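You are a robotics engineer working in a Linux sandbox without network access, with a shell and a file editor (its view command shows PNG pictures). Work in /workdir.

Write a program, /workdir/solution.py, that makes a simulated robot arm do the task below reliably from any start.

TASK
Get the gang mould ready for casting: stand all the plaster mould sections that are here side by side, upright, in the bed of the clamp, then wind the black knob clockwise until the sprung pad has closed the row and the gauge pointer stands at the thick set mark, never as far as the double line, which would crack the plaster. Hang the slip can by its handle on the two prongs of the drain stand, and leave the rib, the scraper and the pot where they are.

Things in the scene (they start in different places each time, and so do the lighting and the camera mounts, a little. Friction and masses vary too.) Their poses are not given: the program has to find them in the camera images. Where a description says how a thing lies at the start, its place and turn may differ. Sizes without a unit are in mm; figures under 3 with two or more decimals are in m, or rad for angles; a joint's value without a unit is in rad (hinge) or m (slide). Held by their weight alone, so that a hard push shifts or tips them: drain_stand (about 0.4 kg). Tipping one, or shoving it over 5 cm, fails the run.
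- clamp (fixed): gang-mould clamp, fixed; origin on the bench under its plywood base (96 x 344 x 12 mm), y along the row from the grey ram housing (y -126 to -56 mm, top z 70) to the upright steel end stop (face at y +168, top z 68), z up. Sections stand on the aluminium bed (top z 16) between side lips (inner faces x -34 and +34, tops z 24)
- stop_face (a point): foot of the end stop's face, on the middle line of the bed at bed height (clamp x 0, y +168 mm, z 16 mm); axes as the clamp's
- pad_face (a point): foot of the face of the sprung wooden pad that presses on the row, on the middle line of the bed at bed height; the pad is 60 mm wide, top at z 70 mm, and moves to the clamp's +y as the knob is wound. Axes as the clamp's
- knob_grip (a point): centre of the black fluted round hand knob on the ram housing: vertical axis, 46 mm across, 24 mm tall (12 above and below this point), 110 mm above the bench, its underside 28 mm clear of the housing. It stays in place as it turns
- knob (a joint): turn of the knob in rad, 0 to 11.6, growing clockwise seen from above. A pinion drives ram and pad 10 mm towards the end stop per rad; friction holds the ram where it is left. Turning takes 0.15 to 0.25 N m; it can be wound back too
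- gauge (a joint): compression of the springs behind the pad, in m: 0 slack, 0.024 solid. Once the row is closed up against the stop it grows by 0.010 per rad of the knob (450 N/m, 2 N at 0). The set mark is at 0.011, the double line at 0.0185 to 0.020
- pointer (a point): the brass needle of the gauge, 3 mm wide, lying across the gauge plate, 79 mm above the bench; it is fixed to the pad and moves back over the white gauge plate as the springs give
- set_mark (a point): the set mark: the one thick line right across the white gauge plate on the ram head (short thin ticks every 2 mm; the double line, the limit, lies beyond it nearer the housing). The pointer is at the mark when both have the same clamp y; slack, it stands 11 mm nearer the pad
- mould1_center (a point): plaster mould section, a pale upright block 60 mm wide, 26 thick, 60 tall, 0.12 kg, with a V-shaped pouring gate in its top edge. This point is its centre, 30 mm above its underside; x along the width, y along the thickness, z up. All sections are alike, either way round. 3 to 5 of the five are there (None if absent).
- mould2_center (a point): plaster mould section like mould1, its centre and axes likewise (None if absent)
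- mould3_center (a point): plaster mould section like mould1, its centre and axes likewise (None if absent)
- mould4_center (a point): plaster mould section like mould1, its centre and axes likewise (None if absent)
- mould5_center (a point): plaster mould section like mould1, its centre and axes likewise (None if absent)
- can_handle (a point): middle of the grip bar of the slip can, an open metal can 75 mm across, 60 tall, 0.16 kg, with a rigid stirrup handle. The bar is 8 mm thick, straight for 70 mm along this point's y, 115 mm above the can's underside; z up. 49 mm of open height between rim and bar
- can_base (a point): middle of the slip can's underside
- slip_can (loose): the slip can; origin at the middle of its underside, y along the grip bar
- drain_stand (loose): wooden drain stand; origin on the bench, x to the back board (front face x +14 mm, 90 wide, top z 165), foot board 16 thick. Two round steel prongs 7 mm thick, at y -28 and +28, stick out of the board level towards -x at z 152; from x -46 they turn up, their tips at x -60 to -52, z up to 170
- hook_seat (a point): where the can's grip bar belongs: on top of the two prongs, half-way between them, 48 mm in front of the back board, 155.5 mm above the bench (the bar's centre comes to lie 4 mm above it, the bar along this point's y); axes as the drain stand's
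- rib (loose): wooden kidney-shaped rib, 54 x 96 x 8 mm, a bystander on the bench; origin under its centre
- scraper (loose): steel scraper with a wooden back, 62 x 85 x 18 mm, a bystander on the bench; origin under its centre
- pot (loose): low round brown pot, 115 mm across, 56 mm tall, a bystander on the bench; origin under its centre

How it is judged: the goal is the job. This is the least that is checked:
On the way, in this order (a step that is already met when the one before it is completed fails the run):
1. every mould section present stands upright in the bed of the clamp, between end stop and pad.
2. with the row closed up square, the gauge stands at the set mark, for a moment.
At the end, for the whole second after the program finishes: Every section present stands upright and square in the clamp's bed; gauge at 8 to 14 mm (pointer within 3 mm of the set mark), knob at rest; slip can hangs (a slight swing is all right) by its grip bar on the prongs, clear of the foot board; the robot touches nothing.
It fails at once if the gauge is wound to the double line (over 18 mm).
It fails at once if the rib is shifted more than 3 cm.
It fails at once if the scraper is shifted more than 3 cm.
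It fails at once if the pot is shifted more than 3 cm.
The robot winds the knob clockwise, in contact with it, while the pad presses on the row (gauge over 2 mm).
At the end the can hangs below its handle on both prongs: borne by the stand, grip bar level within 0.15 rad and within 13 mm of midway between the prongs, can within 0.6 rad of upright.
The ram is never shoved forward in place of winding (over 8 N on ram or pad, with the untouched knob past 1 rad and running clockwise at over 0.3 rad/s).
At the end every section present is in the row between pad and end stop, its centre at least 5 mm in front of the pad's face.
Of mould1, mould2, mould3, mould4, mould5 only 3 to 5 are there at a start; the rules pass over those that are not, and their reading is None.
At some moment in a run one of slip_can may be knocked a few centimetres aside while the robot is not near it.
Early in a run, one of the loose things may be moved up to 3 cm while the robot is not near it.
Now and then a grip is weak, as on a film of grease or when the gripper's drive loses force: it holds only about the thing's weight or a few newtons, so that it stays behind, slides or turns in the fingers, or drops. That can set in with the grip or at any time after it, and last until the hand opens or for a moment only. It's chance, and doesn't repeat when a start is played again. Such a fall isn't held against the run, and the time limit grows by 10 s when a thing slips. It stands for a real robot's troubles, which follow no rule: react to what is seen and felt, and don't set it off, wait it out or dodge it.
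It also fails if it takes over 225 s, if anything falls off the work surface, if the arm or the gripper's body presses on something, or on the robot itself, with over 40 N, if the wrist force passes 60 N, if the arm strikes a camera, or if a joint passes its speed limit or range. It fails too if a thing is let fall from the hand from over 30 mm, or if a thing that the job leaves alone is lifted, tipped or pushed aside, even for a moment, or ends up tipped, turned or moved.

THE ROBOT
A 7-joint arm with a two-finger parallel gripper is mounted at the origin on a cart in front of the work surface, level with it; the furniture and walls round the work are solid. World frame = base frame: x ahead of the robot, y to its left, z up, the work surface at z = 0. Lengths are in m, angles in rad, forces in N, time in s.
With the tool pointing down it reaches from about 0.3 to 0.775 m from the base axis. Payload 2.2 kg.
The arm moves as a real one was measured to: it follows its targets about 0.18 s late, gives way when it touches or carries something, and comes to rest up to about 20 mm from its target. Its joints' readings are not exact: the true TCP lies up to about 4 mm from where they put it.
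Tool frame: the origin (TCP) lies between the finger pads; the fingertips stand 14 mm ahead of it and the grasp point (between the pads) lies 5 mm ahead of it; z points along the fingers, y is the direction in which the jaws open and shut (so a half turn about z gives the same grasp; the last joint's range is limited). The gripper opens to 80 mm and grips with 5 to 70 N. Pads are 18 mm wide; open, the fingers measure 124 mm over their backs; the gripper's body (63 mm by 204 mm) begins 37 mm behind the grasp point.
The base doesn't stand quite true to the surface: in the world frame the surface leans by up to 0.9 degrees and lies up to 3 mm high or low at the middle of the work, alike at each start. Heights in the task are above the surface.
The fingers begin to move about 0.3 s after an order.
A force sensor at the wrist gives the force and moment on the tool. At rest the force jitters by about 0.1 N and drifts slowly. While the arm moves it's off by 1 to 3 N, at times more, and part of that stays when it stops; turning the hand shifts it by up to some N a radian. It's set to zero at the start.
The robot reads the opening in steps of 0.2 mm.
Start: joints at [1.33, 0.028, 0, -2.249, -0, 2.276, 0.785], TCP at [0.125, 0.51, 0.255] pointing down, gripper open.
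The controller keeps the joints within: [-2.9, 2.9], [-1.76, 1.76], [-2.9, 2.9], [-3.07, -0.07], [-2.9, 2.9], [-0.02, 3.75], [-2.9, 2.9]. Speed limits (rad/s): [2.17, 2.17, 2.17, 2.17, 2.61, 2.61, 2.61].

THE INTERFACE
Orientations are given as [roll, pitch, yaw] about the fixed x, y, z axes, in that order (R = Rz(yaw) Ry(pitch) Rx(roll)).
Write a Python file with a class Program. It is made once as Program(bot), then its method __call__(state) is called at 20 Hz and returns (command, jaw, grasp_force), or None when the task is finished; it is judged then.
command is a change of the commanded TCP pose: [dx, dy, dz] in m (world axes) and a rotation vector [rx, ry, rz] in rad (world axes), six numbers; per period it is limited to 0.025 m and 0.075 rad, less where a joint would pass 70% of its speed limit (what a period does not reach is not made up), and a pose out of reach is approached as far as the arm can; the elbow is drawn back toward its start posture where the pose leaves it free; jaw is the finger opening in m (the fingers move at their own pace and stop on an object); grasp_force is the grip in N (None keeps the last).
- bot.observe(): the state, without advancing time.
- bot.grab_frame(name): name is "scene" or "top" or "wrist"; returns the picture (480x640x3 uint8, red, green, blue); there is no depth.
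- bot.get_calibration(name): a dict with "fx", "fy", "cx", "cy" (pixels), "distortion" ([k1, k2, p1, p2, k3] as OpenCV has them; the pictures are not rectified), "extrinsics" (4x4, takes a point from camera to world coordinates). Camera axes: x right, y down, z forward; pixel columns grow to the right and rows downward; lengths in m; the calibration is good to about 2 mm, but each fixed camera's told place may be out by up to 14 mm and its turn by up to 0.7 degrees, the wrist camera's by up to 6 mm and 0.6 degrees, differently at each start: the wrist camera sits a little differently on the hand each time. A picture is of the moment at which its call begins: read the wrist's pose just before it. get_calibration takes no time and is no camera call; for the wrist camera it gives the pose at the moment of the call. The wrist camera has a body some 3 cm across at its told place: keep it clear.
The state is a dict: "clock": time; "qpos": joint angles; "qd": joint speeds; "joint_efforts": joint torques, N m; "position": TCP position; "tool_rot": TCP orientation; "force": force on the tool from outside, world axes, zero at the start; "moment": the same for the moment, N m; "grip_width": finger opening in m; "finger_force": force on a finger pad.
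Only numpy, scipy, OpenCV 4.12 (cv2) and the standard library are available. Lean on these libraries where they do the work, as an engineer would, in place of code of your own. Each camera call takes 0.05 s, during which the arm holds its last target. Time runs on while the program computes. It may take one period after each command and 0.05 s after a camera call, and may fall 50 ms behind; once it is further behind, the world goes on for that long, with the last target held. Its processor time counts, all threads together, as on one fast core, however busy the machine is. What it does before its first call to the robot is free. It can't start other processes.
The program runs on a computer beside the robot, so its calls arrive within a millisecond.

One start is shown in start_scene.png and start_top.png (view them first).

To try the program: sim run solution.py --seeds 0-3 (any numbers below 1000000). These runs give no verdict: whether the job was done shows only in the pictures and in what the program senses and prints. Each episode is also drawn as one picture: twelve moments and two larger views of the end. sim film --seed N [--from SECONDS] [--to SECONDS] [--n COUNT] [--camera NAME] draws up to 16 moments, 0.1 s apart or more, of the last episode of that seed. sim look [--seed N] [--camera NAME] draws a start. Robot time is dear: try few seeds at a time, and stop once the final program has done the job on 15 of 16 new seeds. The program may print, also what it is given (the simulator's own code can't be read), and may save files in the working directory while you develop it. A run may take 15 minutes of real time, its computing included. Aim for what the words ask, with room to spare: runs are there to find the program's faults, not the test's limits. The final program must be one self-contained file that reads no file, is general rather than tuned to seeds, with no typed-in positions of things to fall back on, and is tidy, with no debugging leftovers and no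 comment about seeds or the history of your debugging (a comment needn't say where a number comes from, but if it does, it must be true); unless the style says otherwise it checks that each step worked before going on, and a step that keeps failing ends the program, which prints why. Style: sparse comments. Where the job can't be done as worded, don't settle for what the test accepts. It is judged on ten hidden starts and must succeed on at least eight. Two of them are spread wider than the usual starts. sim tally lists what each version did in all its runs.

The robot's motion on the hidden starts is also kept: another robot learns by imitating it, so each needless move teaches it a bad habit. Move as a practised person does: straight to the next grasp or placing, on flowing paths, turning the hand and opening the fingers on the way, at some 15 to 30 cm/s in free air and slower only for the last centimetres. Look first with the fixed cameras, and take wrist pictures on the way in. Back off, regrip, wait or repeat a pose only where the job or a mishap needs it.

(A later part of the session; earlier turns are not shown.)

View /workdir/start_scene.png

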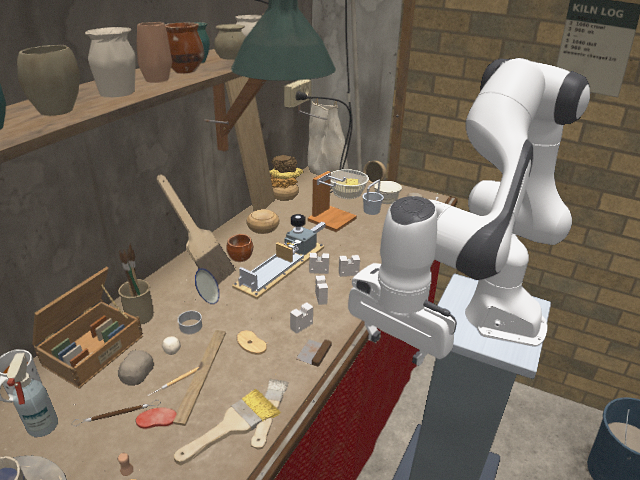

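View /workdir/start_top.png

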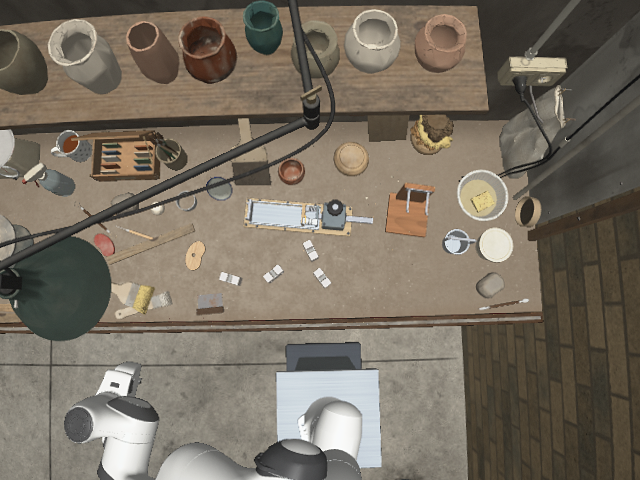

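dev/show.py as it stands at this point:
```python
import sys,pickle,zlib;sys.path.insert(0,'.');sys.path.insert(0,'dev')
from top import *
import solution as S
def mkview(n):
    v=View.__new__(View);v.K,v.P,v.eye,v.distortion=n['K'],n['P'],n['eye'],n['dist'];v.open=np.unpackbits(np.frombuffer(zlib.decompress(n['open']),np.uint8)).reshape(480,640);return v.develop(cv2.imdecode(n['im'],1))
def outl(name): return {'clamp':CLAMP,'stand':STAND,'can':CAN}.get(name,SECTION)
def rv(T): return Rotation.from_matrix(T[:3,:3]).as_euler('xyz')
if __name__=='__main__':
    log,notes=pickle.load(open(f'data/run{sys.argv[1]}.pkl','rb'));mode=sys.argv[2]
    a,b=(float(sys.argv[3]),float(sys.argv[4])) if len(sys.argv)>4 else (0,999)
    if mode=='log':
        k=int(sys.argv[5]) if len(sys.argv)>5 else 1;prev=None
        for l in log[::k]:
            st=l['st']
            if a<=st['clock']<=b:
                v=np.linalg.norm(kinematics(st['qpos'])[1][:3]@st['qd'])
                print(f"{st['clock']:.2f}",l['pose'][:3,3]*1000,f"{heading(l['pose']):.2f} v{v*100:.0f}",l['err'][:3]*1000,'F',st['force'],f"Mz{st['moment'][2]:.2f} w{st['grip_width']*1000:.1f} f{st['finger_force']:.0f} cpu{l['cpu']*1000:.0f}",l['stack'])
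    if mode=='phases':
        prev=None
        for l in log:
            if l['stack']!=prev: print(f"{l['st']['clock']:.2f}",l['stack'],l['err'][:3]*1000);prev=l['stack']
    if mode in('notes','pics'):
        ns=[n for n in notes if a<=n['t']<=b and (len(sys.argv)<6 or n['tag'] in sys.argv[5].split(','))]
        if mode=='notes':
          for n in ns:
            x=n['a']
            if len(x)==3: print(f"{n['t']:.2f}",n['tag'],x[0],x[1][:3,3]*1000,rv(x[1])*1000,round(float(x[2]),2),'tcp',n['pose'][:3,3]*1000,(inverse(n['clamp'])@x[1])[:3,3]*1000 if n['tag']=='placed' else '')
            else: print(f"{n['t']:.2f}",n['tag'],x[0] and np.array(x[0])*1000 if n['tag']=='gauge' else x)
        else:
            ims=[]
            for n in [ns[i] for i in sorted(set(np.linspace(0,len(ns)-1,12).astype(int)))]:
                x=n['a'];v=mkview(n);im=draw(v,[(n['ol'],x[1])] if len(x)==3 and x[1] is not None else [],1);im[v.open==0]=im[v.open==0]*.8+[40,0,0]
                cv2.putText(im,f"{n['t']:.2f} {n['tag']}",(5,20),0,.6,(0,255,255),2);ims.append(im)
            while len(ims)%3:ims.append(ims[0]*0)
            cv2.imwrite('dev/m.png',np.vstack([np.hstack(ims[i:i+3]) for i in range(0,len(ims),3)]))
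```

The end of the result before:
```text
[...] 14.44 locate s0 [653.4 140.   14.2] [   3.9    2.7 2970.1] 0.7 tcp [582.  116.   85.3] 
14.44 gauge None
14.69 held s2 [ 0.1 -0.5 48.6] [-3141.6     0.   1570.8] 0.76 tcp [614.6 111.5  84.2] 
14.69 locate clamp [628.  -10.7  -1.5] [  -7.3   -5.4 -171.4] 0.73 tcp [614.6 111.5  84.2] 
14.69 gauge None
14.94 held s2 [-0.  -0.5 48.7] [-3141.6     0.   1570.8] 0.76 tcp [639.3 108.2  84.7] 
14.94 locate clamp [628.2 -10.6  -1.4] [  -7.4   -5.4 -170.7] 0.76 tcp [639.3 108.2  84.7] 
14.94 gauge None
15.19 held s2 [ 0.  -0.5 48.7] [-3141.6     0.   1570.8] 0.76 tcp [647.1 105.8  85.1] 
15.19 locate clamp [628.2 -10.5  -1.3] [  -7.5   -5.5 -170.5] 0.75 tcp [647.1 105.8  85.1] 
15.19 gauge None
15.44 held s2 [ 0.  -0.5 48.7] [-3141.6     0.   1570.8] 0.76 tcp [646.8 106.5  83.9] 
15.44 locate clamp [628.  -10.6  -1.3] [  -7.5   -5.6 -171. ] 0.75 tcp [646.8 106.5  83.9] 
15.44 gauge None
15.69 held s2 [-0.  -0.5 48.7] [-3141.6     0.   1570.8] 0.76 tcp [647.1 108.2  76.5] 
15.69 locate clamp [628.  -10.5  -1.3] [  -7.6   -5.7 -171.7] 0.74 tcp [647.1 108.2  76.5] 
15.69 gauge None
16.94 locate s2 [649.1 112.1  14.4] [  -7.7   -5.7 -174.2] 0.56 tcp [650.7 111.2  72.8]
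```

```bash
cd /workdir && python3 dev/show.py 4 notes 32 67; python3 dev/show.py 4 pics 50 59
```

View /workdir/dev/m.png

```text
32.39 locate clamp [628.3 -10.4  -1.6] [  -8.5   -7.7 -171.1] 0.47 tcp [639.5  55.4  62.4] 
32.39 gauge None
32.64 locate clamp [628.3 -10.5  -1.5] [  -8.4   -7.8 -171.1] 0.46 tcp [640.   55.4  62.7] 
32.64 gauge None
32.89 locate clamp [628.3 -10.5  -1.4] [  -8.4   -7.8 -171.4] 0.49 tcp [641.2  53.   65.5] 
32.89 gauge None
33.14 locate clamp [628.3 -10.7  -1.5] [  -8.4   -7.7 -171.7] 0.55 tcp [640.9  40.1  93.7] 
33.14 locate s3 [640.1  54.5  15.6] [   8.7    7.7 2974.5] 0.67 tcp [640.9  40.1  93.7] 
33.14 gauge None
33.39 locate clamp [628.4 -10.8  -1.8] [  -8.3   -8.3 -171.5] 0.69 tcp [636.9  19.3 132. ] 
33.39 gauge [-14.5   0.9]
33.64 locate clamp [628.7 -10.8  -1.7] [  -7.6   -9.1 -172.4] 0.48 tcp [634.9  -1.4 146.6] 
33.64 gauge [-15.    0.5]
33.89 locate clamp [628.9 -11.   -2.2] [  -7.5   -9.7 -171.9] 0.51 tcp [634.1 -22.6 146.9] 
33.89 gauge [-15.2   0.4]
34.14 locate clamp [629.2 -11.   -2.4] [  -7.5  -11.2 -171.5] 0.6 tcp [632.5 -43.6 147.4] 
34.14 locate s1 [643.5  79.6  16.2] [  -8.4   -5.6 -168.5] 0.87 tcp [632.5 -43.6 147.4] 
34.14 gauge [-15.8  -0. ]
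34.39 locate clamp [629.5 -10.9  -2.4] [  -7.   -12.9 -171.5] 0.67 tcp [630.2 -64.3 147.7] 
34.39 gauge [-16.   -0.3]
34.64 locate clamp [629.7 -10.8  -2.5] [  -7.   -14.1 -171.4] 0.62 tcp [629.9 -85.1 146.6] 
34.64 gauge [-16.2  -0.6]
34.89 locate clamp [629.9 -10.6  -2.5] [  -5.9  -14.2 -171.5] 0.68 tcp [ 629.4 -100.4  144.4] 
34.89 gauge [-16.5  -1. ]
35.14 locate clamp [629.8 -10.7  -2.2] [  -5.   -15.1 -171.3] 0.67 tcp [ 629.  -101.9  137.4] 
35.14 gauge [-16.8  -1.1]
35.39 locate clamp [629.8 -10.6  -2.2] [  -4.8  -15.2 -171.1] 0.63 tcp [ 629.2 -103.6  125.4] 
35.39 gauge [-16.8  -1.2]
40.09 locate clamp [629.2 -10.   -2.4] [  -4.   -12.4 -171.9] 0.57 tcp [ 631.1 -102.2  113.6] 
40.09 gauge None
40.34 locate clamp [629.2 -10.1  -2.3] [  -3.7  -10.9 -171.8] 0.57 tcp [ 634.3 -100.3  114.3] 
40.34 gauge None
40.59 locate clamp [629.2 -10.   -2.2] [  -3.3  -10.2 -171.6] 0.57 tcp [ 633.5 -103.3  113.3] 
40.59 gauge None
40.84 locate clamp [629.  -10.   -2.3] [  -3.4   -9.2 -171.8] 0.59 tcp [ 633.2 -102.7  116.9] 
40.84 gauge None
41.09 locate clamp [628.9 -10.   -2.3] [  -4.7   -7.6 -171.9] 0.6 tcp [ 630.2 -103.2  115.1] 
41.09 gauge None
41.34 locate clamp [628.8 -10.2  -2.1] [  -5.6   -6.4 -171.7] 0.53 tcp [ 630.  -102.4  113.7] 
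41.34 gauge None
41.59 locate clamp [628.7 -10.2  -2.2] [  -6.6   -5.4 -171.7] 0.54 tcp [ 629.7 -102.6  113.2] 
41.59 gauge None
41.84 locate clamp [628.6 -10.3  -2.3] [  -7.5   -4.9 -172.3] 0.51 tcp [ 629.6 -102.3  112.9] 
41.84 gauge None
42.09 locate clamp [628.5 -10.4  -2.3] [  -8.6   -4.2 -171.4] 0.43 tcp [ 629.6 -102.3  113. ] 
42.09 gauge None
42.34 locate clamp [628.5 -10.5  -2.4] [  -9.8   -4.8 -171. ] 0.49 tcp [ 629.9 -102.2  113.6] 
42.34 gauge None
42.59 locate clamp [628.6 -10.7  -2.7] [ -10.5   -6.2 -171.4] 0.53 tcp [ 630.2 -102.3  114.4] 
42.59 gauge None
42.84 locate clamp [628.8 -10.9  -2.8] [ -10.7   -7.6 -173.1] 0.48 tcp [ 629.2 -102.1  112.4] 
42.84 gauge None
43.09 locate clamp [629.1 -10.8  -2.6] [  -9.8   -9.  -173.3] 0.6 tcp [ 628.7 -102.1  112. ] 
43.09 gauge None
43.34 locate clamp [629.2 -10.9  -2.6] [  -9.9  -10.1 -172.3] 0.56 tcp [ 629.4 -102.2  112.7] 
43.34 gauge None
43.59 locate clamp [629.3 -10.8  -2.8] [  -8.4  -11.3 -171.5] 0.64 tcp [ 629.7 -102.4  112.4] 
43.59 gauge [21.2 -1.2]
43.84 locate clamp [629.5 -10.8  -2.7] [  -8.   -12.6 -171.1] 0.63 tcp [ 629.7 -102.5  112.7] 
43.84 gauge [21.2 -1.2]
44.09 locate clamp [629.6 -10.7  -2.8] [  -7.4  -12.9 -171.1] 0.66 tcp [ 629.7 -102.5  112.8] 
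44.09 gauge [21.2 -1.5]
48.09 locate clamp [628.9 -10.5  -2.4] [  -6.7  -10.9 -170.8] 0.5 tcp [ 630.7 -102.1  112.5] 
48.09 gauge None
48.34 locate clamp [628.8 -10.3  -2.4] [  -6.5   -9.1 -171.5] 0.49 tcp [ 636.7 -101.6  118.1] 
48.34 gauge None
48.59 locate clamp [628.8 -10.3  -2. ] [  -6.3   -7.4 -171.5] 0.58 tcp [ 637.1 -102.6  127.3] 
48.59 gauge None
48.84 locate clamp [628.4 -10.2  -1.8] [  -6.    -5.5 -171.7] 0.59 tcp [632.4 -99.6 159.3] 
48.84 gauge None
49.09 locate clamp [628.2 -10.1  -1.9] [  -6.    -4.8 -171.6] 0.66 tcp [623.  -80.4 170.7] 
49.09 locate s3 [642.1  61.7  17.7] [   8.6    7.7 2978.6] 0.8 tcp [623.  -80.4 170.7] 
49.09 gauge [49.2 10.5]
51.09 locate can [ 334.7 -384.2    2.5] [  -0.2    0.3 1012.3] 0.52 tcp [ 384.4 -312.5  192.9] 
51.09 locate stand [ 502.  -318.2    5.4] [   0.1   -0.  -342.5] 0.73 tcp [ 384.4 -312.5  192.9] 
52.44 locate can [ 330.9 -386.9    8.7] [ -0.5   1.2 967.4] 0.58 tcp [ 317.6 -391.7  188.9] 
52.69 locate can [ 330.7 -386.8    9.3] [ -0.6   1.7 967.2] 0.57 tcp [ 319.7 -390.6  189.1] 
52.94 locate can [ 330.8 -386.7    9.4] [ -0.7   0.9 996.5] 0.54 tcp [ 326.  -386.5  189.1] 
53.19 locate can [ 331.2 -386.4    9.1] [  -0.8   -0.2 1003.3] 0.64 tcp [ 329.2 -386.2  179.3] 
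53.44 locate can [ 331.6 -386.4    7.8] [  -0.9   -0.6 1000.8] 0.59 tcp [ 331.3 -386.3  163.7] 
53.69 locate can [ 331.5 -386.4    6.8] [ -1.1  -0.9 997.3] 0.56 tcp [ 329.7 -388.5  148.5] 
53.94 locate can [ 331.5 -386.3    5.9] [ -1.2  -0.5 988.8] 0.58 tcp [ 330.2 -387.1  132.5] 
54.84 held can [ -0.2  -0.  120.2] [3128.8  -20.6 1570.9] 0.48 tcp [ 331.8 -386.1  125.5] 
56.34 search can [ 328.  -395.7    9.9] [-21.1 -11.7 998.6] 0.66 tcp [ 361.4 -405.3  212.2] 
56.46 locate can [ 326.8 -395.5   10.3] [ -0.5  -0.3 975.2] 0.61 tcp [ 361.4 -405.3  212.1] 
56.46 locate stand [ 499.3 -322.2    9. ] [  -0.2   -0.3 -336.9] 0.74 tcp [ 361.4 -405.3  212.1] 
56.71 locate can [ 326.7 -395.5   10.2] [ -0.8  -0.4 976. ] 0.6 tcp [ 361.2 -405.3  212.1] 
56.96 locate can [ 326.2 -395.4    9.9] [ -1.   -0.7 978.9] 0.54 tcp [ 351.8 -402.8  201.6] 
57.21 locate can [ 324.3 -395.    10.4] [ -1.2  -1.1 997.6] 0.61 tcp [ 333.7 -399.6  185.9] 
57.46 locate can [ 324.8 -395.     8.1] [ -1.4  -1.6 985.5] 0.59 tcp [ 325.4 -395.9  171.6] 
57.71 locate can [ 324.9 -395.1    7. ] [  -1.5   -2.4 1011.7] 0.57 tcp [ 325.2 -395.6  151.9] 
57.96 locate can [ 325.  -395.     5.8] [ -1.7  -1.9 984.3] 0.59 tcp [ 325.  -395.4  134.1] 
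58.86 held can [ -0.3  -0.1 121.3] [3133.   -19.  1570.8] 0.45 tcp [ 325.  -395.   126.4] 
59.11 held can [ -0.7  -0.2 121.4] [3125.9  -20.3 1571. ] 0.48 tcp [ 325.  -395.   126.4] 
59.36 held can [ -0.9  -0.2 121.7] [3119.9  -20.9 1571.1] 0.48 tcp [ 326.7 -394.   130.2] 
59.61 held can [ -1.1  -0.3 121.7] [3117.4  -20.8 1571.1] 0.47 tcp [ 335.  -381.8  164.8] 
59.86 held can [ -1.1  -0.3 121.7] [3116.9  -21.7 1571.2] 0.49 tcp [ 347.  -358.7  195.3] 
59.86 locate stand [ 499.8 -318.7    6.1] [  -2.2   -0.2 -343.2] 0.51 tcp [ 347.  -358.7  195.3] 
60.11 held can [ -1.2  -0.3 121.8] [3115.8  -21.4 1571.2] 0.49 tcp [ 360.7 -339.3  198.1] 
60.11 locate stand [ 502.6 -318.     3. ] [  -2.5    0.2 -339.2] 0.53 tcp [ 360.7 -339.3  198.1] 
60.36 held can [ -1.1  -0.3 121.6] [3116.3  -21.4 1571.2] 0.48 tcp [ 375.3 -319.   197.1] 
60.36 locate stand [ 508.4 -320.7   -1. ] [  -2.2   -0.1 -337.3] 0.48 tcp [ 375.3 -319.   197.1] 
60.61 held can [ -1.1  -0.3 121.5] [3116.7  -21.3 1571.2] 0.48 tcp [ 389.1 -295.9  199.3] 
60.61 locate stand [ 509.4 -321.    -1.4] [  -2.     0.1 -345. ] 0.54 tcp [ 389.1 -295.9  199.3] 
60.86 held can [ -0.7  -0.3 121.6] [3115.7  -21.  1571.2] 0.46 tcp [ 402.3 -277.   198.5] 
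60.86 locate stand [ 509.1 -321.    -1.6] [  -2.     0.2 -347.8] 0.53 tcp [ 402.3 -277.   198.5] 
61.11 held can [ -1.1  -0.2 121.6] [3115.1  -20.4 1571.2] 0.5 tcp [ 404.3 -280.1  195.2] 
61.11 locate stand [ 509.1 -320.8   -1.4] [  -2.     0.4 -349.2] 0.53 tcp [ 404.3 -280.1  195.2] 
61.36 held can [ -1.   -0.2 121.5] [3116.8  -20.5 1571.2] 0.48 tcp [ 411.8 -285.4  194.7] 
61.36 locate stand [ 508.9 -320.7   -1.5] [  -1.9    0.7 -345.8] 0.51 tcp [ 411.8 -285.4  194.7] 
61.61 held can [ -1.1  -0.2 121.6] [3117.4  -20.1 1571.2] 0.48 tcp [ 422.  -291.6  194.1] 
61.61 locate stand [ 509.  -320.7   -1.7] [  -1.9    0.8 -344.2] 0.53 tcp [ 422.  -291.6  194.1] 
61.86 held can [ -1.   -0.1 121.7] [3118.   -19.8 1571.1] 0.46 tcp [ 436.6 -295.4  192.3] 
61.86 locate stand [ 508.8 -320.4   -1.3] [  -1.7    0.6 -344.2] 0.49 tcp [ 436.6 -295.4  192.3] 
62.11 held can [ -0.9  -0.1 121.6] [3119.4  -19.4 1571.1] 0.46 tcp [ 450.4 -300.6  191.7] 
62.11 locate stand [ 508.9 -320.3   -1.2] [  -1.3    0.4 -344.8] 0.49 tcp [ 450.4 -300.6  191.7] 
62.36 held can [ -0.8  -0.1 121.6] [3120.   -19.8 1571.1] 0.46 tcp [ 463.9 -305.5  190.7] 
62.36 locate stand [ 509.3 -319.9   -0.6] [  -0.7    0.7 -360.2] 0.43 tcp [ 463.9 -305.5  190.7] 
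62.61 held can [ -0.9  -0.1 121.6] [3118.4  -18.8 1571.1] 0.44 tcp [ 473.3 -308.7  189.7] 
62.61 locate stand [ 509.3 -319.5    0. ] [  -0.2    0.9 -361.4] 0.41 tcp [ 473.3 -308.7  189.7] 
62.86 held can [ -1.1  -0.  121.6] [3113.5  -18.7 1571.2] 0.45 tcp [ 475.2 -309.4  189.5] 
62.86 locate stand [ 509.  -318.1    1.5] [   0.7    0.9 -348. ] 0.41 tcp [ 475.2 -309.4  189.5] 
63.11 held can [ -1.3  -0.  121.7] [3110.   -18.5 1571.3] 0.45 tcp [ 474.9 -309.2  185.4] 
63.11 locate stand [ 509.  -318.2    1.2] [   1.5    0.9 -349.7] 0.41 tcp [ 474.9 -309.2  185.4] 
63.36 held can [ -1.4  -0.  121.6] [3107.1  -19.1 1571.3] 0.43 tcp [ 475.9 -309.5  176.8] 
63.36 locate stand [ 509.4 -318.8    0.1] [   2.3    1.  -355.8] 0.37 tcp [ 475.9 -309.5  176.8] 
65.36 locate can [ 476.3 -311.3   51.1] [ -49.2   11.  -360.4] 0.5 tcp [ 475.  -307.5  191.4]
```

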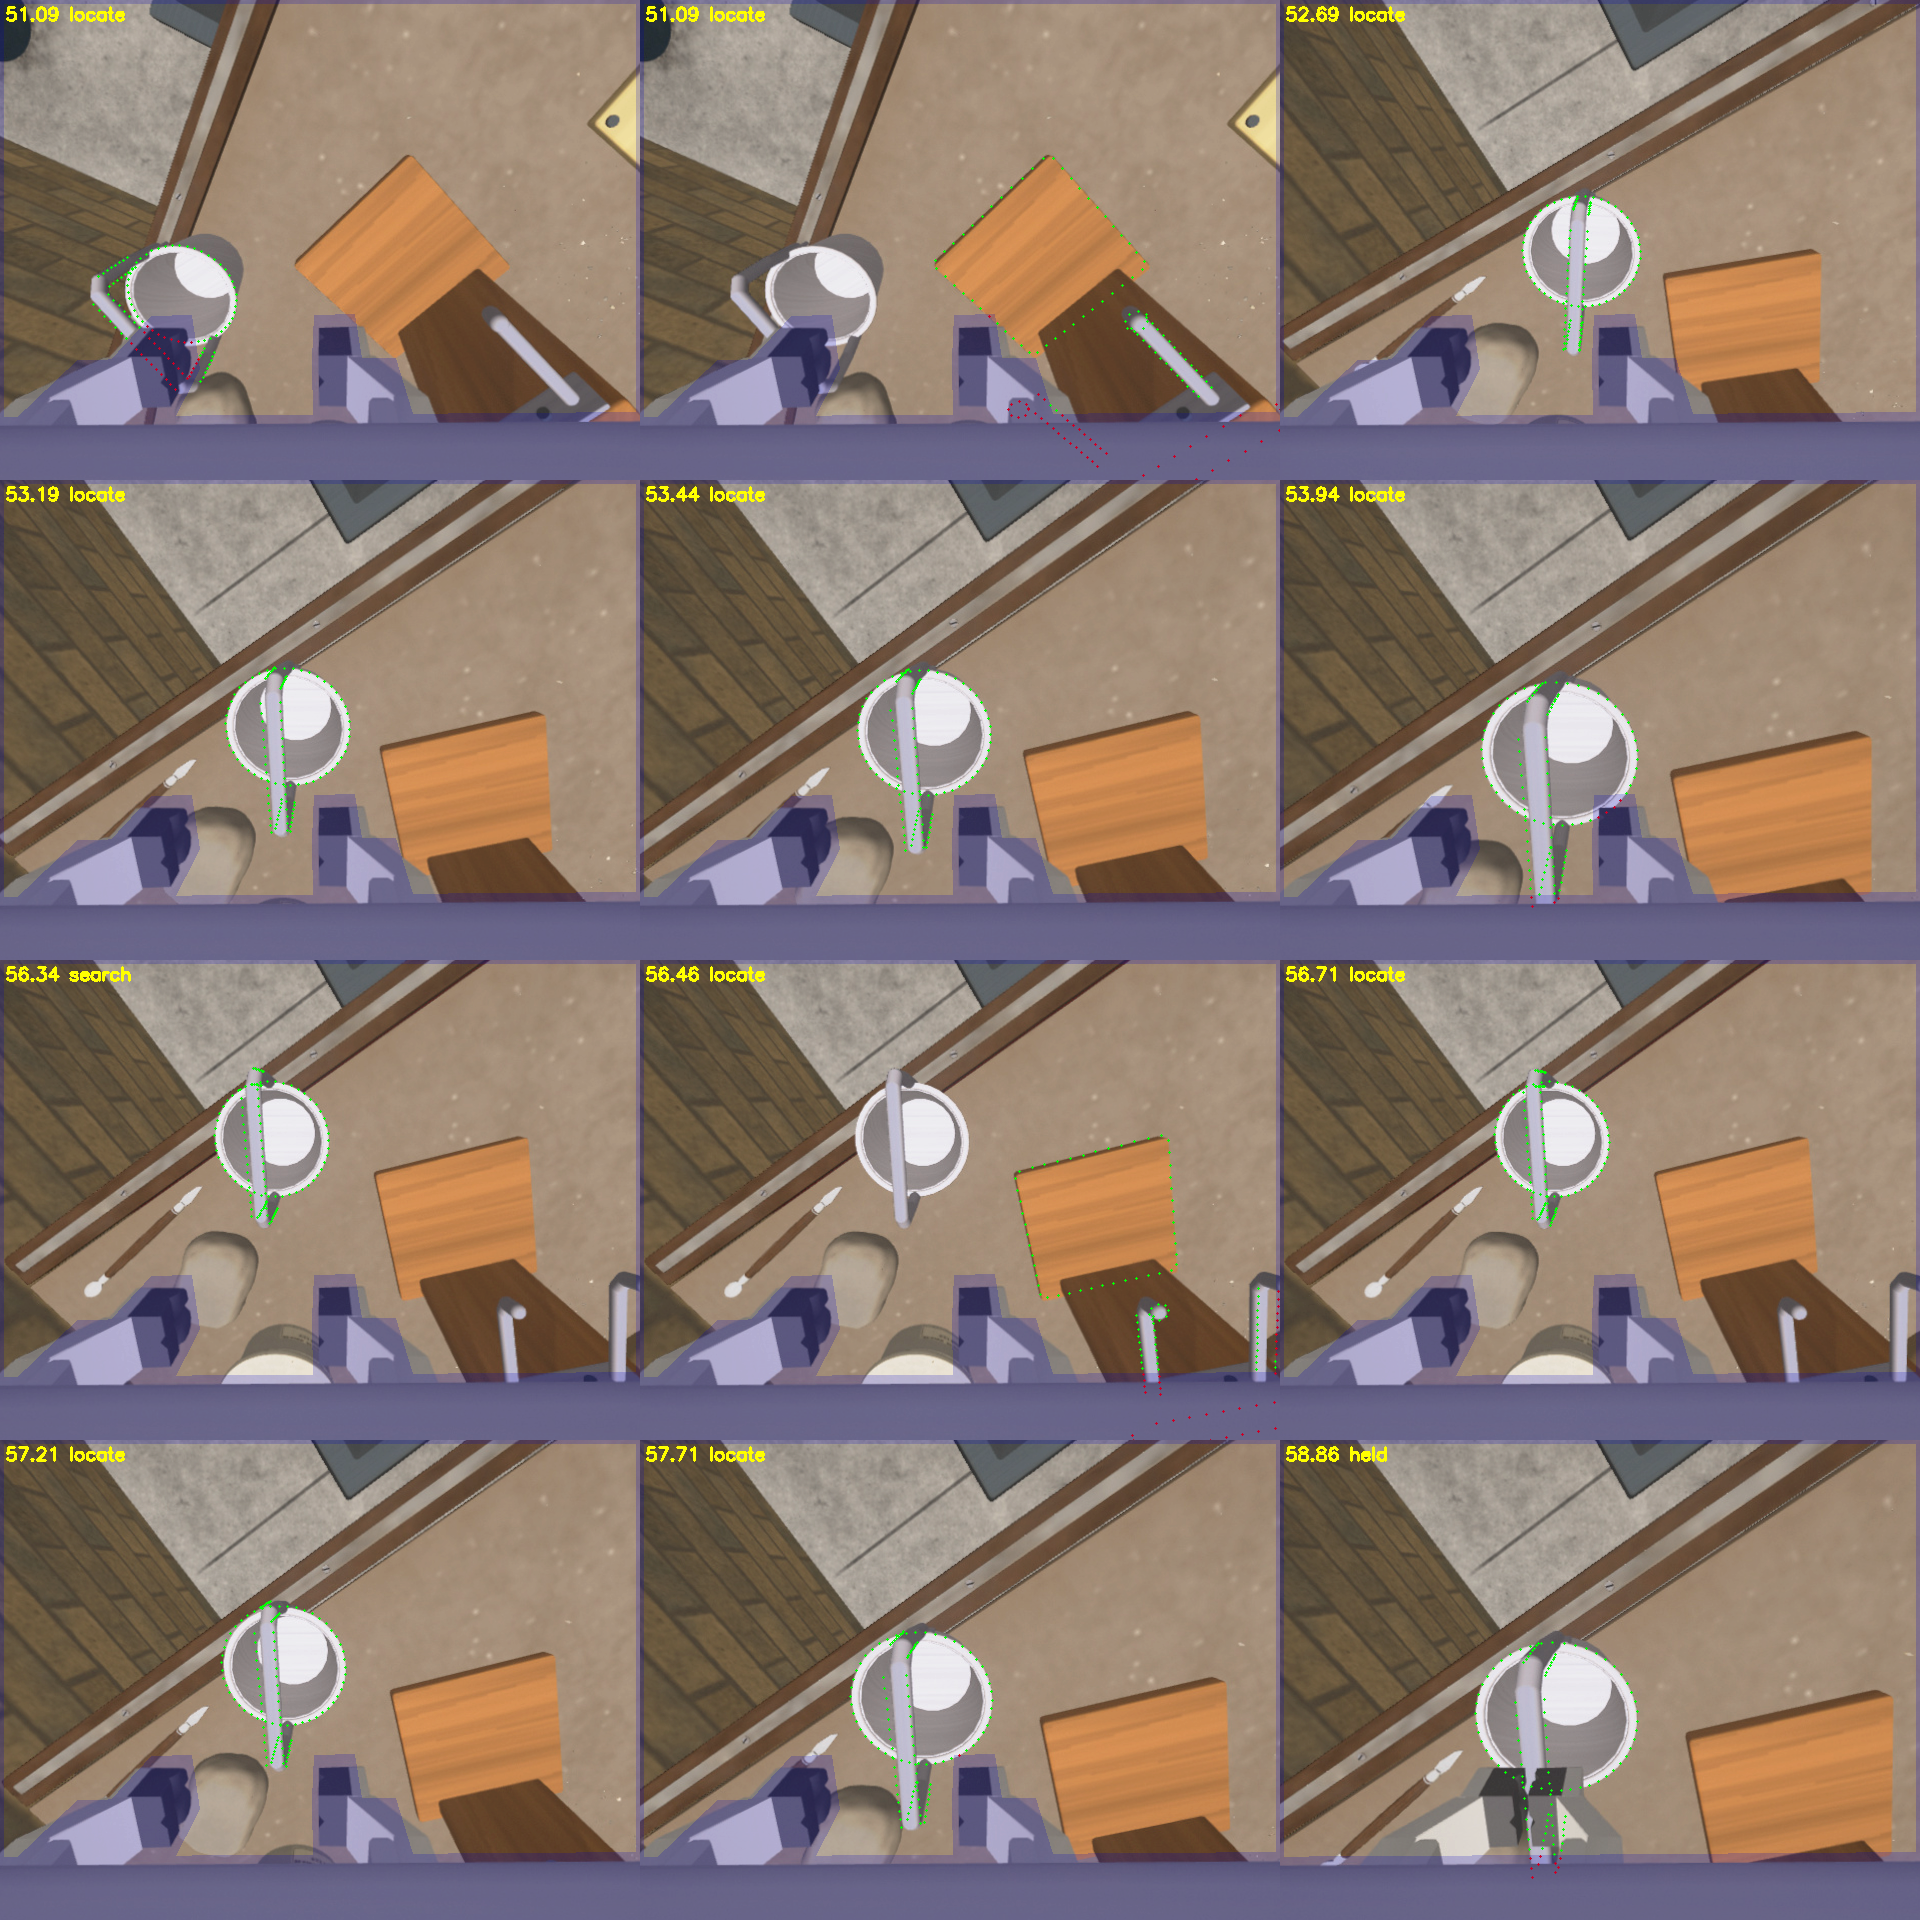

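```bash
cd /workdir && cat dev/top.py | head -30; cat > dev/zoom.py <<'E'
import sys,pickle;sys.path.insert(0,'.');sys.path.insert(0,'dev')
from show import *
log,notes=pickle.load(open(f'data/run{sys.argv[1]}.pkl','rb'))
ims=[]
for spec in sys.argv[2:]:
    t,name=spec.split(':')
    n=min([n for n in notes if n['a'] and isinstance(n['a'][0],str) and n['a'][0]==name],key=lambda n:abs(n['t']-float(t)))
    v=mkview(n);ol=outl(name) if n['tag']!='search' else n['ol'];T=n['a'][1]
    im=np.uint8(np.exp(v.logs)-19.5)[...,::-1];_,uv,_=v.edges(ol,T);ok=v.sees(apply(T,ol.points));c=np.int32((uv[ok].max(0)+uv[ok].min(0))/2);h=int(max(np.ptp(uv[ok],axis=0))/2+25)
    k=900/(2*h);M=np.array([[k,0,(h-c[0])*k],[0,k,(h-c[1])*k]]);z=cv2.warpAffine(im,M,(900,900),flags=cv2.INTER_CUBIC)
    for p in uv: cv2.circle(z,tuple(np.int32(M@np.r_[p,1])),2,(0,255,0),-1)
    ims.append(z)
while len(ims)%2:ims.append(ims[0]*0)
cv2.imwrite('dev/m.png',np.vstack([np.hstack(ims[i:i+2]) for i in range(0,len(ims),2)]))
E
python3 dev/zoom.py 4 53.9:can 51.1:can 60.8:stand 62.4:stand
```

View /workdir/dev/m.png

```text
import sys,pickle,time,glob;sys.path.insert(0,'.')
import solution as S
from solution import *
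np.set_printoptions(precision=1,suppress=True,linewidth=220)
s_,xs=pickle.load(open('data/fing.pkl','rb'))
def draw(view, items, k=2):
    im = cv2.resize(np.clip(np.exp(view.logs)-20,0,255).astype('u1')[..., ::-1], None, fx=k, fy=k, interpolation=cv2.INTER_CUBIC)
    for o, T in items:
        P, uv, n = view.edges(o, T)
        for p, s in zip(uv, view.sees(P)):
            if abs(p).max() < 2000: cv2.circle(im, tuple((p * k + (k - 1) / 2).round().astype(int)), 1 if k>=1 and len(items)<4 else 0, (0, 255, 0) if s else (0, 0, 255), -1)
    return im
if __name__=='__main__':
  ims=[]
  for k in range(int(sys.argv[1]),int(sys.argv[2])):
    d=pickle.load(open(f'data/start{k}.pkl','rb'));t=time.process_time()
    c,im=d['wrist'];told=inverse(kinematics(d['state']['qpos'])[0])@c['extrinsics']
    m=calibrate_mount(View(c,told).develop(im),told);t1=time.process_time()
    c,im=d['top'];v=View(c,c['extrinsics']).develop(im)
    try: cl,st,can,secs=survey(v)
    except Failed as e: print(k,e);continue
    t2=time.process_time()
    sc=[round(float(sweep(v,SECTION,refine(v,SECTION,T,LEVEL,(2,1))[0],0,0,MM)[0]),2) for T in spots(v,PALE,.06,section_shape,42,10,np.arange(15)*np.pi/15)]
    print(k,round(t1-t,2),round(t2-t1,2),(twist(told,m)[:3]-xs[k%24][:3])*1000,len(secs),sc,[round(float(sweep(v,o,T,0,0,MM)[0]),2) for o,T in ((CLAMP,cl),(STAND,st),(CAN,can))],round(heading(cl),2),round(heading(st),2))
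    ims.append(draw(v,[(CLAMP,cl),(STAND,st),(CAN,can)]+[(SECTION,T) for T in secs])[280:680,380:1020])
  while len(ims)%3:ims.append(ims[0]*0)
  cv2.imwrite('dev/m.png',np.vstack([np.hstack(ims[i:i+3]) for i in range(0,min(12,len(ims)),3)]))
```

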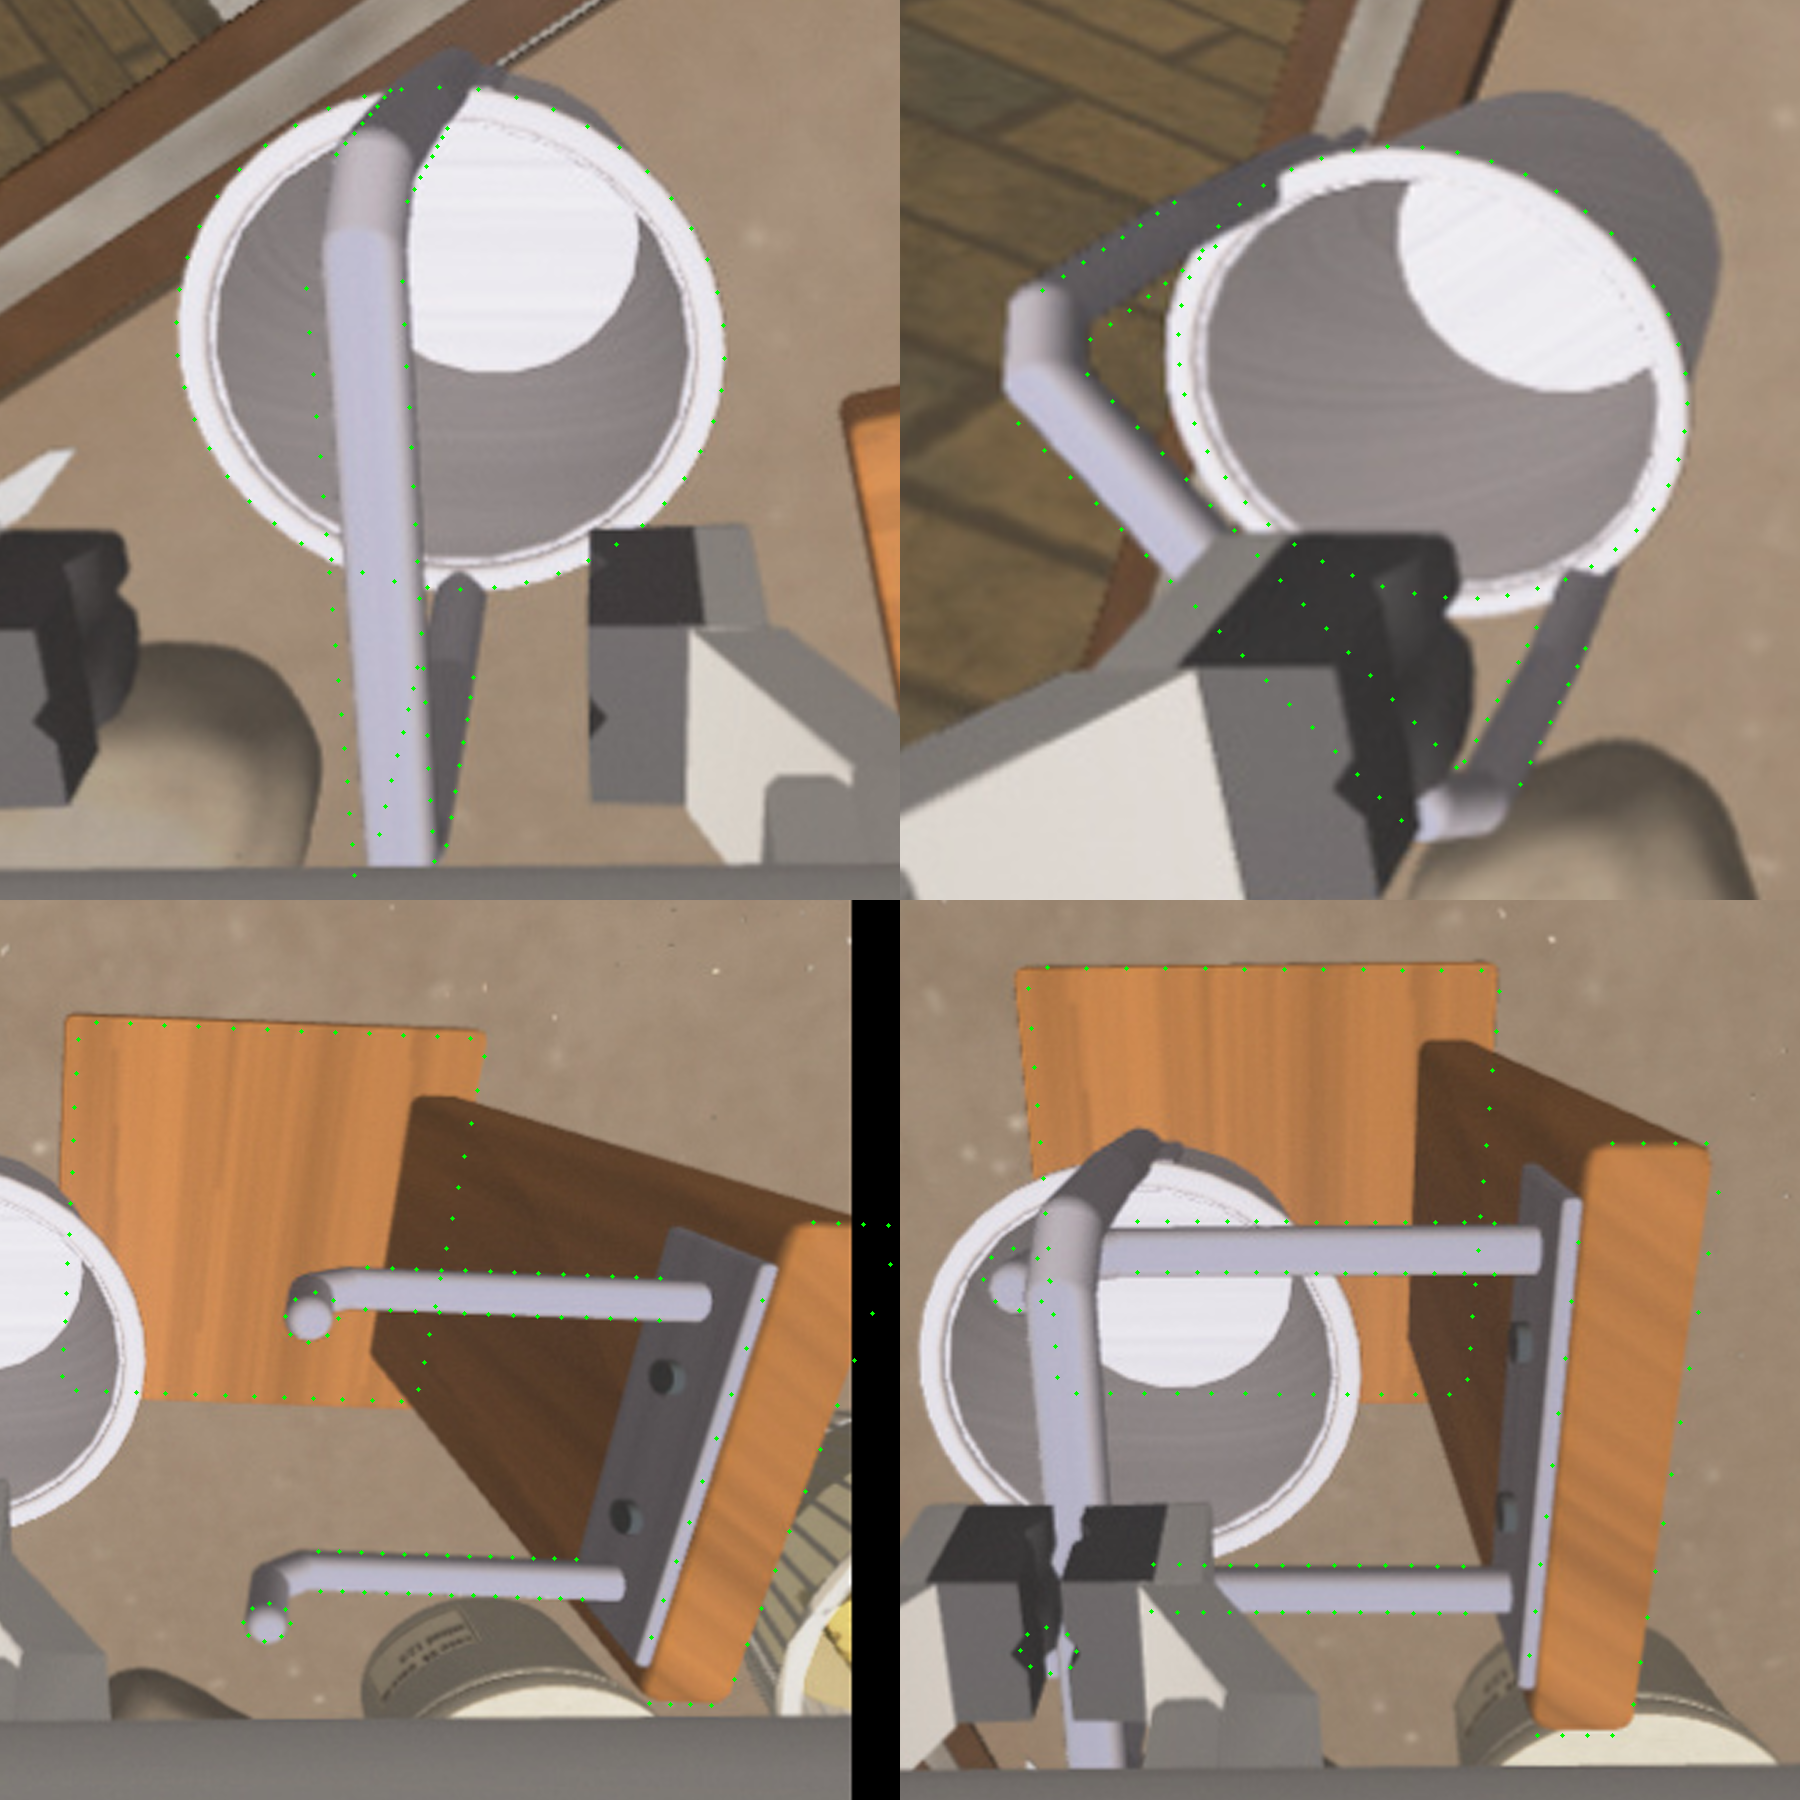

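```bash
cd /workdir && cat > dev/bundle.py <<'E'
import sys,pickle;sys.path.insert(0,'.');sys.path.insert(0,'dev')
from show import *
from scipy.optimize import least_squares
np.set_printoptions(precision=2,suppress=True)
def fit(make,p0,groups,psig=5):
    """groups: list of lists of notes sharing one world pose"""
    names=list(p0);p=np.array([p0[k] for k in names],float);pinit=p.copy()
    views=[[mkview(n) for n in g] for g in groups];Ts=[g[len(g)//2]['a'][1].copy() for g in groups]
    ds=[[twist(T,n['a'][1])*0 for n in g] for g,T in zip(groups,Ts)]
    for reach in (10,8,6,4,3,2,2):
        ol=make(**dict(zip(names,p)));rows=[];nv=sum(map(len,groups));N=len(p)+6*len(groups)+6*nv;iv=0;A=[];b=[];PA=[];Pb=[]
        dols=[make(**dict(zip(names,p+.1*e))) for e in np.eye(len(p))]
        for gi,(vs,T) in enumerate(zip(views,Ts)):
            for v,d in zip(vs,ds[gi]):
                Tv=nudged(T,d);P,uv,nr=v.edges(ol,Tv);off,st=edge_offsets(v.shade(ol.tint),uv,nr,reach);use=st&v.sees(P)
                J=np.zeros((len(uv),N))
                for k,o in enumerate(dols): J[:,k]=((v.edges(o,Tv)[1]-uv)*nr).sum(1)/.1
                for k in range(6):
                    j=((v.edges(ol,nudged(Tv,np.eye(6)[k]*1e-4))[1]-uv)*nr).sum(1)/1e-4
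                    J[:,len(p)+6*gi+k]=j;J[:,len(p)+6*len(groups)+6*iv+k]=j
                    sg=[.001,.001,.0007,.003,.003,.004][k];r=np.zeros(N);r[len(p)+6*len(groups)+6*iv+k]=1.5/sg;PA.append(r);Pb.append(-1.5*d[k]/sg)
                A.append(J[use]);b.append(off[use]);iv+=1
            for k in (0,1):
                r=np.zeros(N);r[len(p)+6*gi+3+k]=3/.01;PA.append(r);Pb.append(-3*rv(T)[k]/.01*0)
        for k in range(len(p)): r=np.zeros(N);r[k]=1/psig;PA.append(r);Pb.append((pinit[k]-p[k])/psig)
        A=np.vstack(A);b=np.concatenate(b);PA=np.array(PA);Pb=np.array(Pb);w=np.ones(len(b))
        for _ in range(8):
            x=np.linalg.solve((A.T*w)@A+PA.T@PA,(A.T*w)@b+PA.T@Pb);m=A@x-b;w=1/(1+(m/(.25*reach))**2)
        p+=x[:len(p)];iv=0
        for gi in range(len(groups)):
            Ts[gi]=nudged(Ts[gi],x[len(p)+6*gi:][:6])
            for i in range(len(ds[gi])): ds[gi][i]=ds[gi][i]+x[len(p)+6*len(groups)+6*iv:][:6];iv+=1
    print({k:round(float(v),2) for k,v in zip(names,p)},'inl',(abs(m)<1).mean().round(2),'med',np.median(abs(m)).round(2))
    for T in Ts: print(T[:3,3]*1000,rv(T)*1000)
    for g,T,dd in zip(groups,Ts,ds):
        for n,d in zip(g,dd): n['a'][1]=nudged(T,d)
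    return make(**dict(zip(names,p)))
def sel(seed,name,a,b,tag='locate'):
    return [n for n in pickle.load(open(f'data/run{seed}.pkl','rb'))[1] if n['tag']==tag and n['a'][0]==name and a<n['t']<b]
def fl(a,b,n,r=0): return line(a,b,np.linalg.norm(np.subtract(a,b))/n,r)
def fr(a,b,n,r): return np.r_[fl(a,b,n,r),fl(b,a,n,r)]
def frect(x0,x1,y0,y1,z,n): c=[(x0,y0,z),(x1,y0,z),(x1,y1,z),(x0,y1,z)];return np.vstack([fl(a,b,n) for a,b in zip(c,c[1:]+c[:1])])
def zoom(ol,ns):
    ims=[]
    for n in ns:
        v=mkview(n);T=n['a'][1]
        im=np.uint8(np.exp(v.logs)-19.5)[...,::-1];_,uv,_=v.edges(ol,T);ok=v.sees(apply(T,ol.points));c=np.int32((uv[ok].max(0)+uv[ok].min(0))/2);h=int(max(np.ptp(uv[ok],axis=0))/2+25)
        k=600/(2*h);M=np.array([[k,0,(h-c[0])*k],[0,k,(h-c[1])*k]]);z=cv2.warpAffine(im,M,(600,600),flags=cv2.INTER_CUBIC)
        for p in uv: cv2.circle(z,tuple(np.int32(M@np.r_[p,1])),2,(0,255,0),-1)
        ims.append(z)
    return np.hstack(ims)
def can(R,zr,Ri,rb,ya,yb,rl):
    return Outline(STEEL,ring((0,0,zr),R,48),dark(ring((0,0,zr),Ri,24)),fr((0,-34,115),(0,34,115),17,rb),*[fr((0,s*yb,100),(0,s*ya,70),8,rl) for s in SIDES])
def stand(x0,x1,y,xb,yb,xf,xt,zt,rt,rp):
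    return Outline(STEEL,dark(frect(x0,x1,-y,y,15,12)),dark(fl((16,-yb,164),(28,-yb,164),3)),dark(fl((28,yb,164),(16,yb,164),3)),dark(fl((xb,-43,164),(xb,43,164),11)),dark(fl((xf,36,162),(xf,-36,162),9)),
      *[fr((8,s*28,152),(-45,s*28,152),13,rp) for s in SIDES],*[ring((xt,s*28,zt),rt,8) for s in SIDES])
if __name__=='__main__':
    g=[sel(4,'can',50,54.5),sel(4,'can',56,58.5)];o=fit(can,dict(R=39,zr=60,Ri=34,rb=4,ya=40,yb=43,rl=3.8),g);a=zoom(o,[g[0][0],g[0][-1],g[1][2]])
    g=[sel(4,'stand',50,62.5)];o=fit(stand,dict(x0=-91,x1=36,y=64,xb=29.5,yb=45,xf=14,xt=-56,zt=166,rt=3.5,rp=3.5),g);b=zoom(o,[g[0][0],g[0][5],g[0][-1]])
    cv2.imwrite('dev/m.png',np.vstack([a,b]))
E
python3 dev/bundle.py
```

View /workdir/dev/m.png

```text
{'R': 39.58, 'zr': 59.38, 'Ri': 33.92, 'rb': 3.03, 'ya': 40.54, 'yb': 41.06, 'rl': 3.95} inl 0.87 med 0.27
[ 335.01 -389.94   -1.9 ] [-20.91  -4.4  988.02]
[ 329.21 -399.21   -2.43] [-38.28  -5.9  986.79]
{'x0': -94.73, 'x1': 35.33, 'y': 64.51, 'xb': 30.24, 'yb': 43.94, 'xf': 16.25, 'xt': -54.63, 'zt': 167.12, 'rt': 3.3, 'rp': 3.46} inl 0.9 med 0.25
[ 509.66 -321.32   -1.33] [  -3.54  -14.01 -341.93]
```

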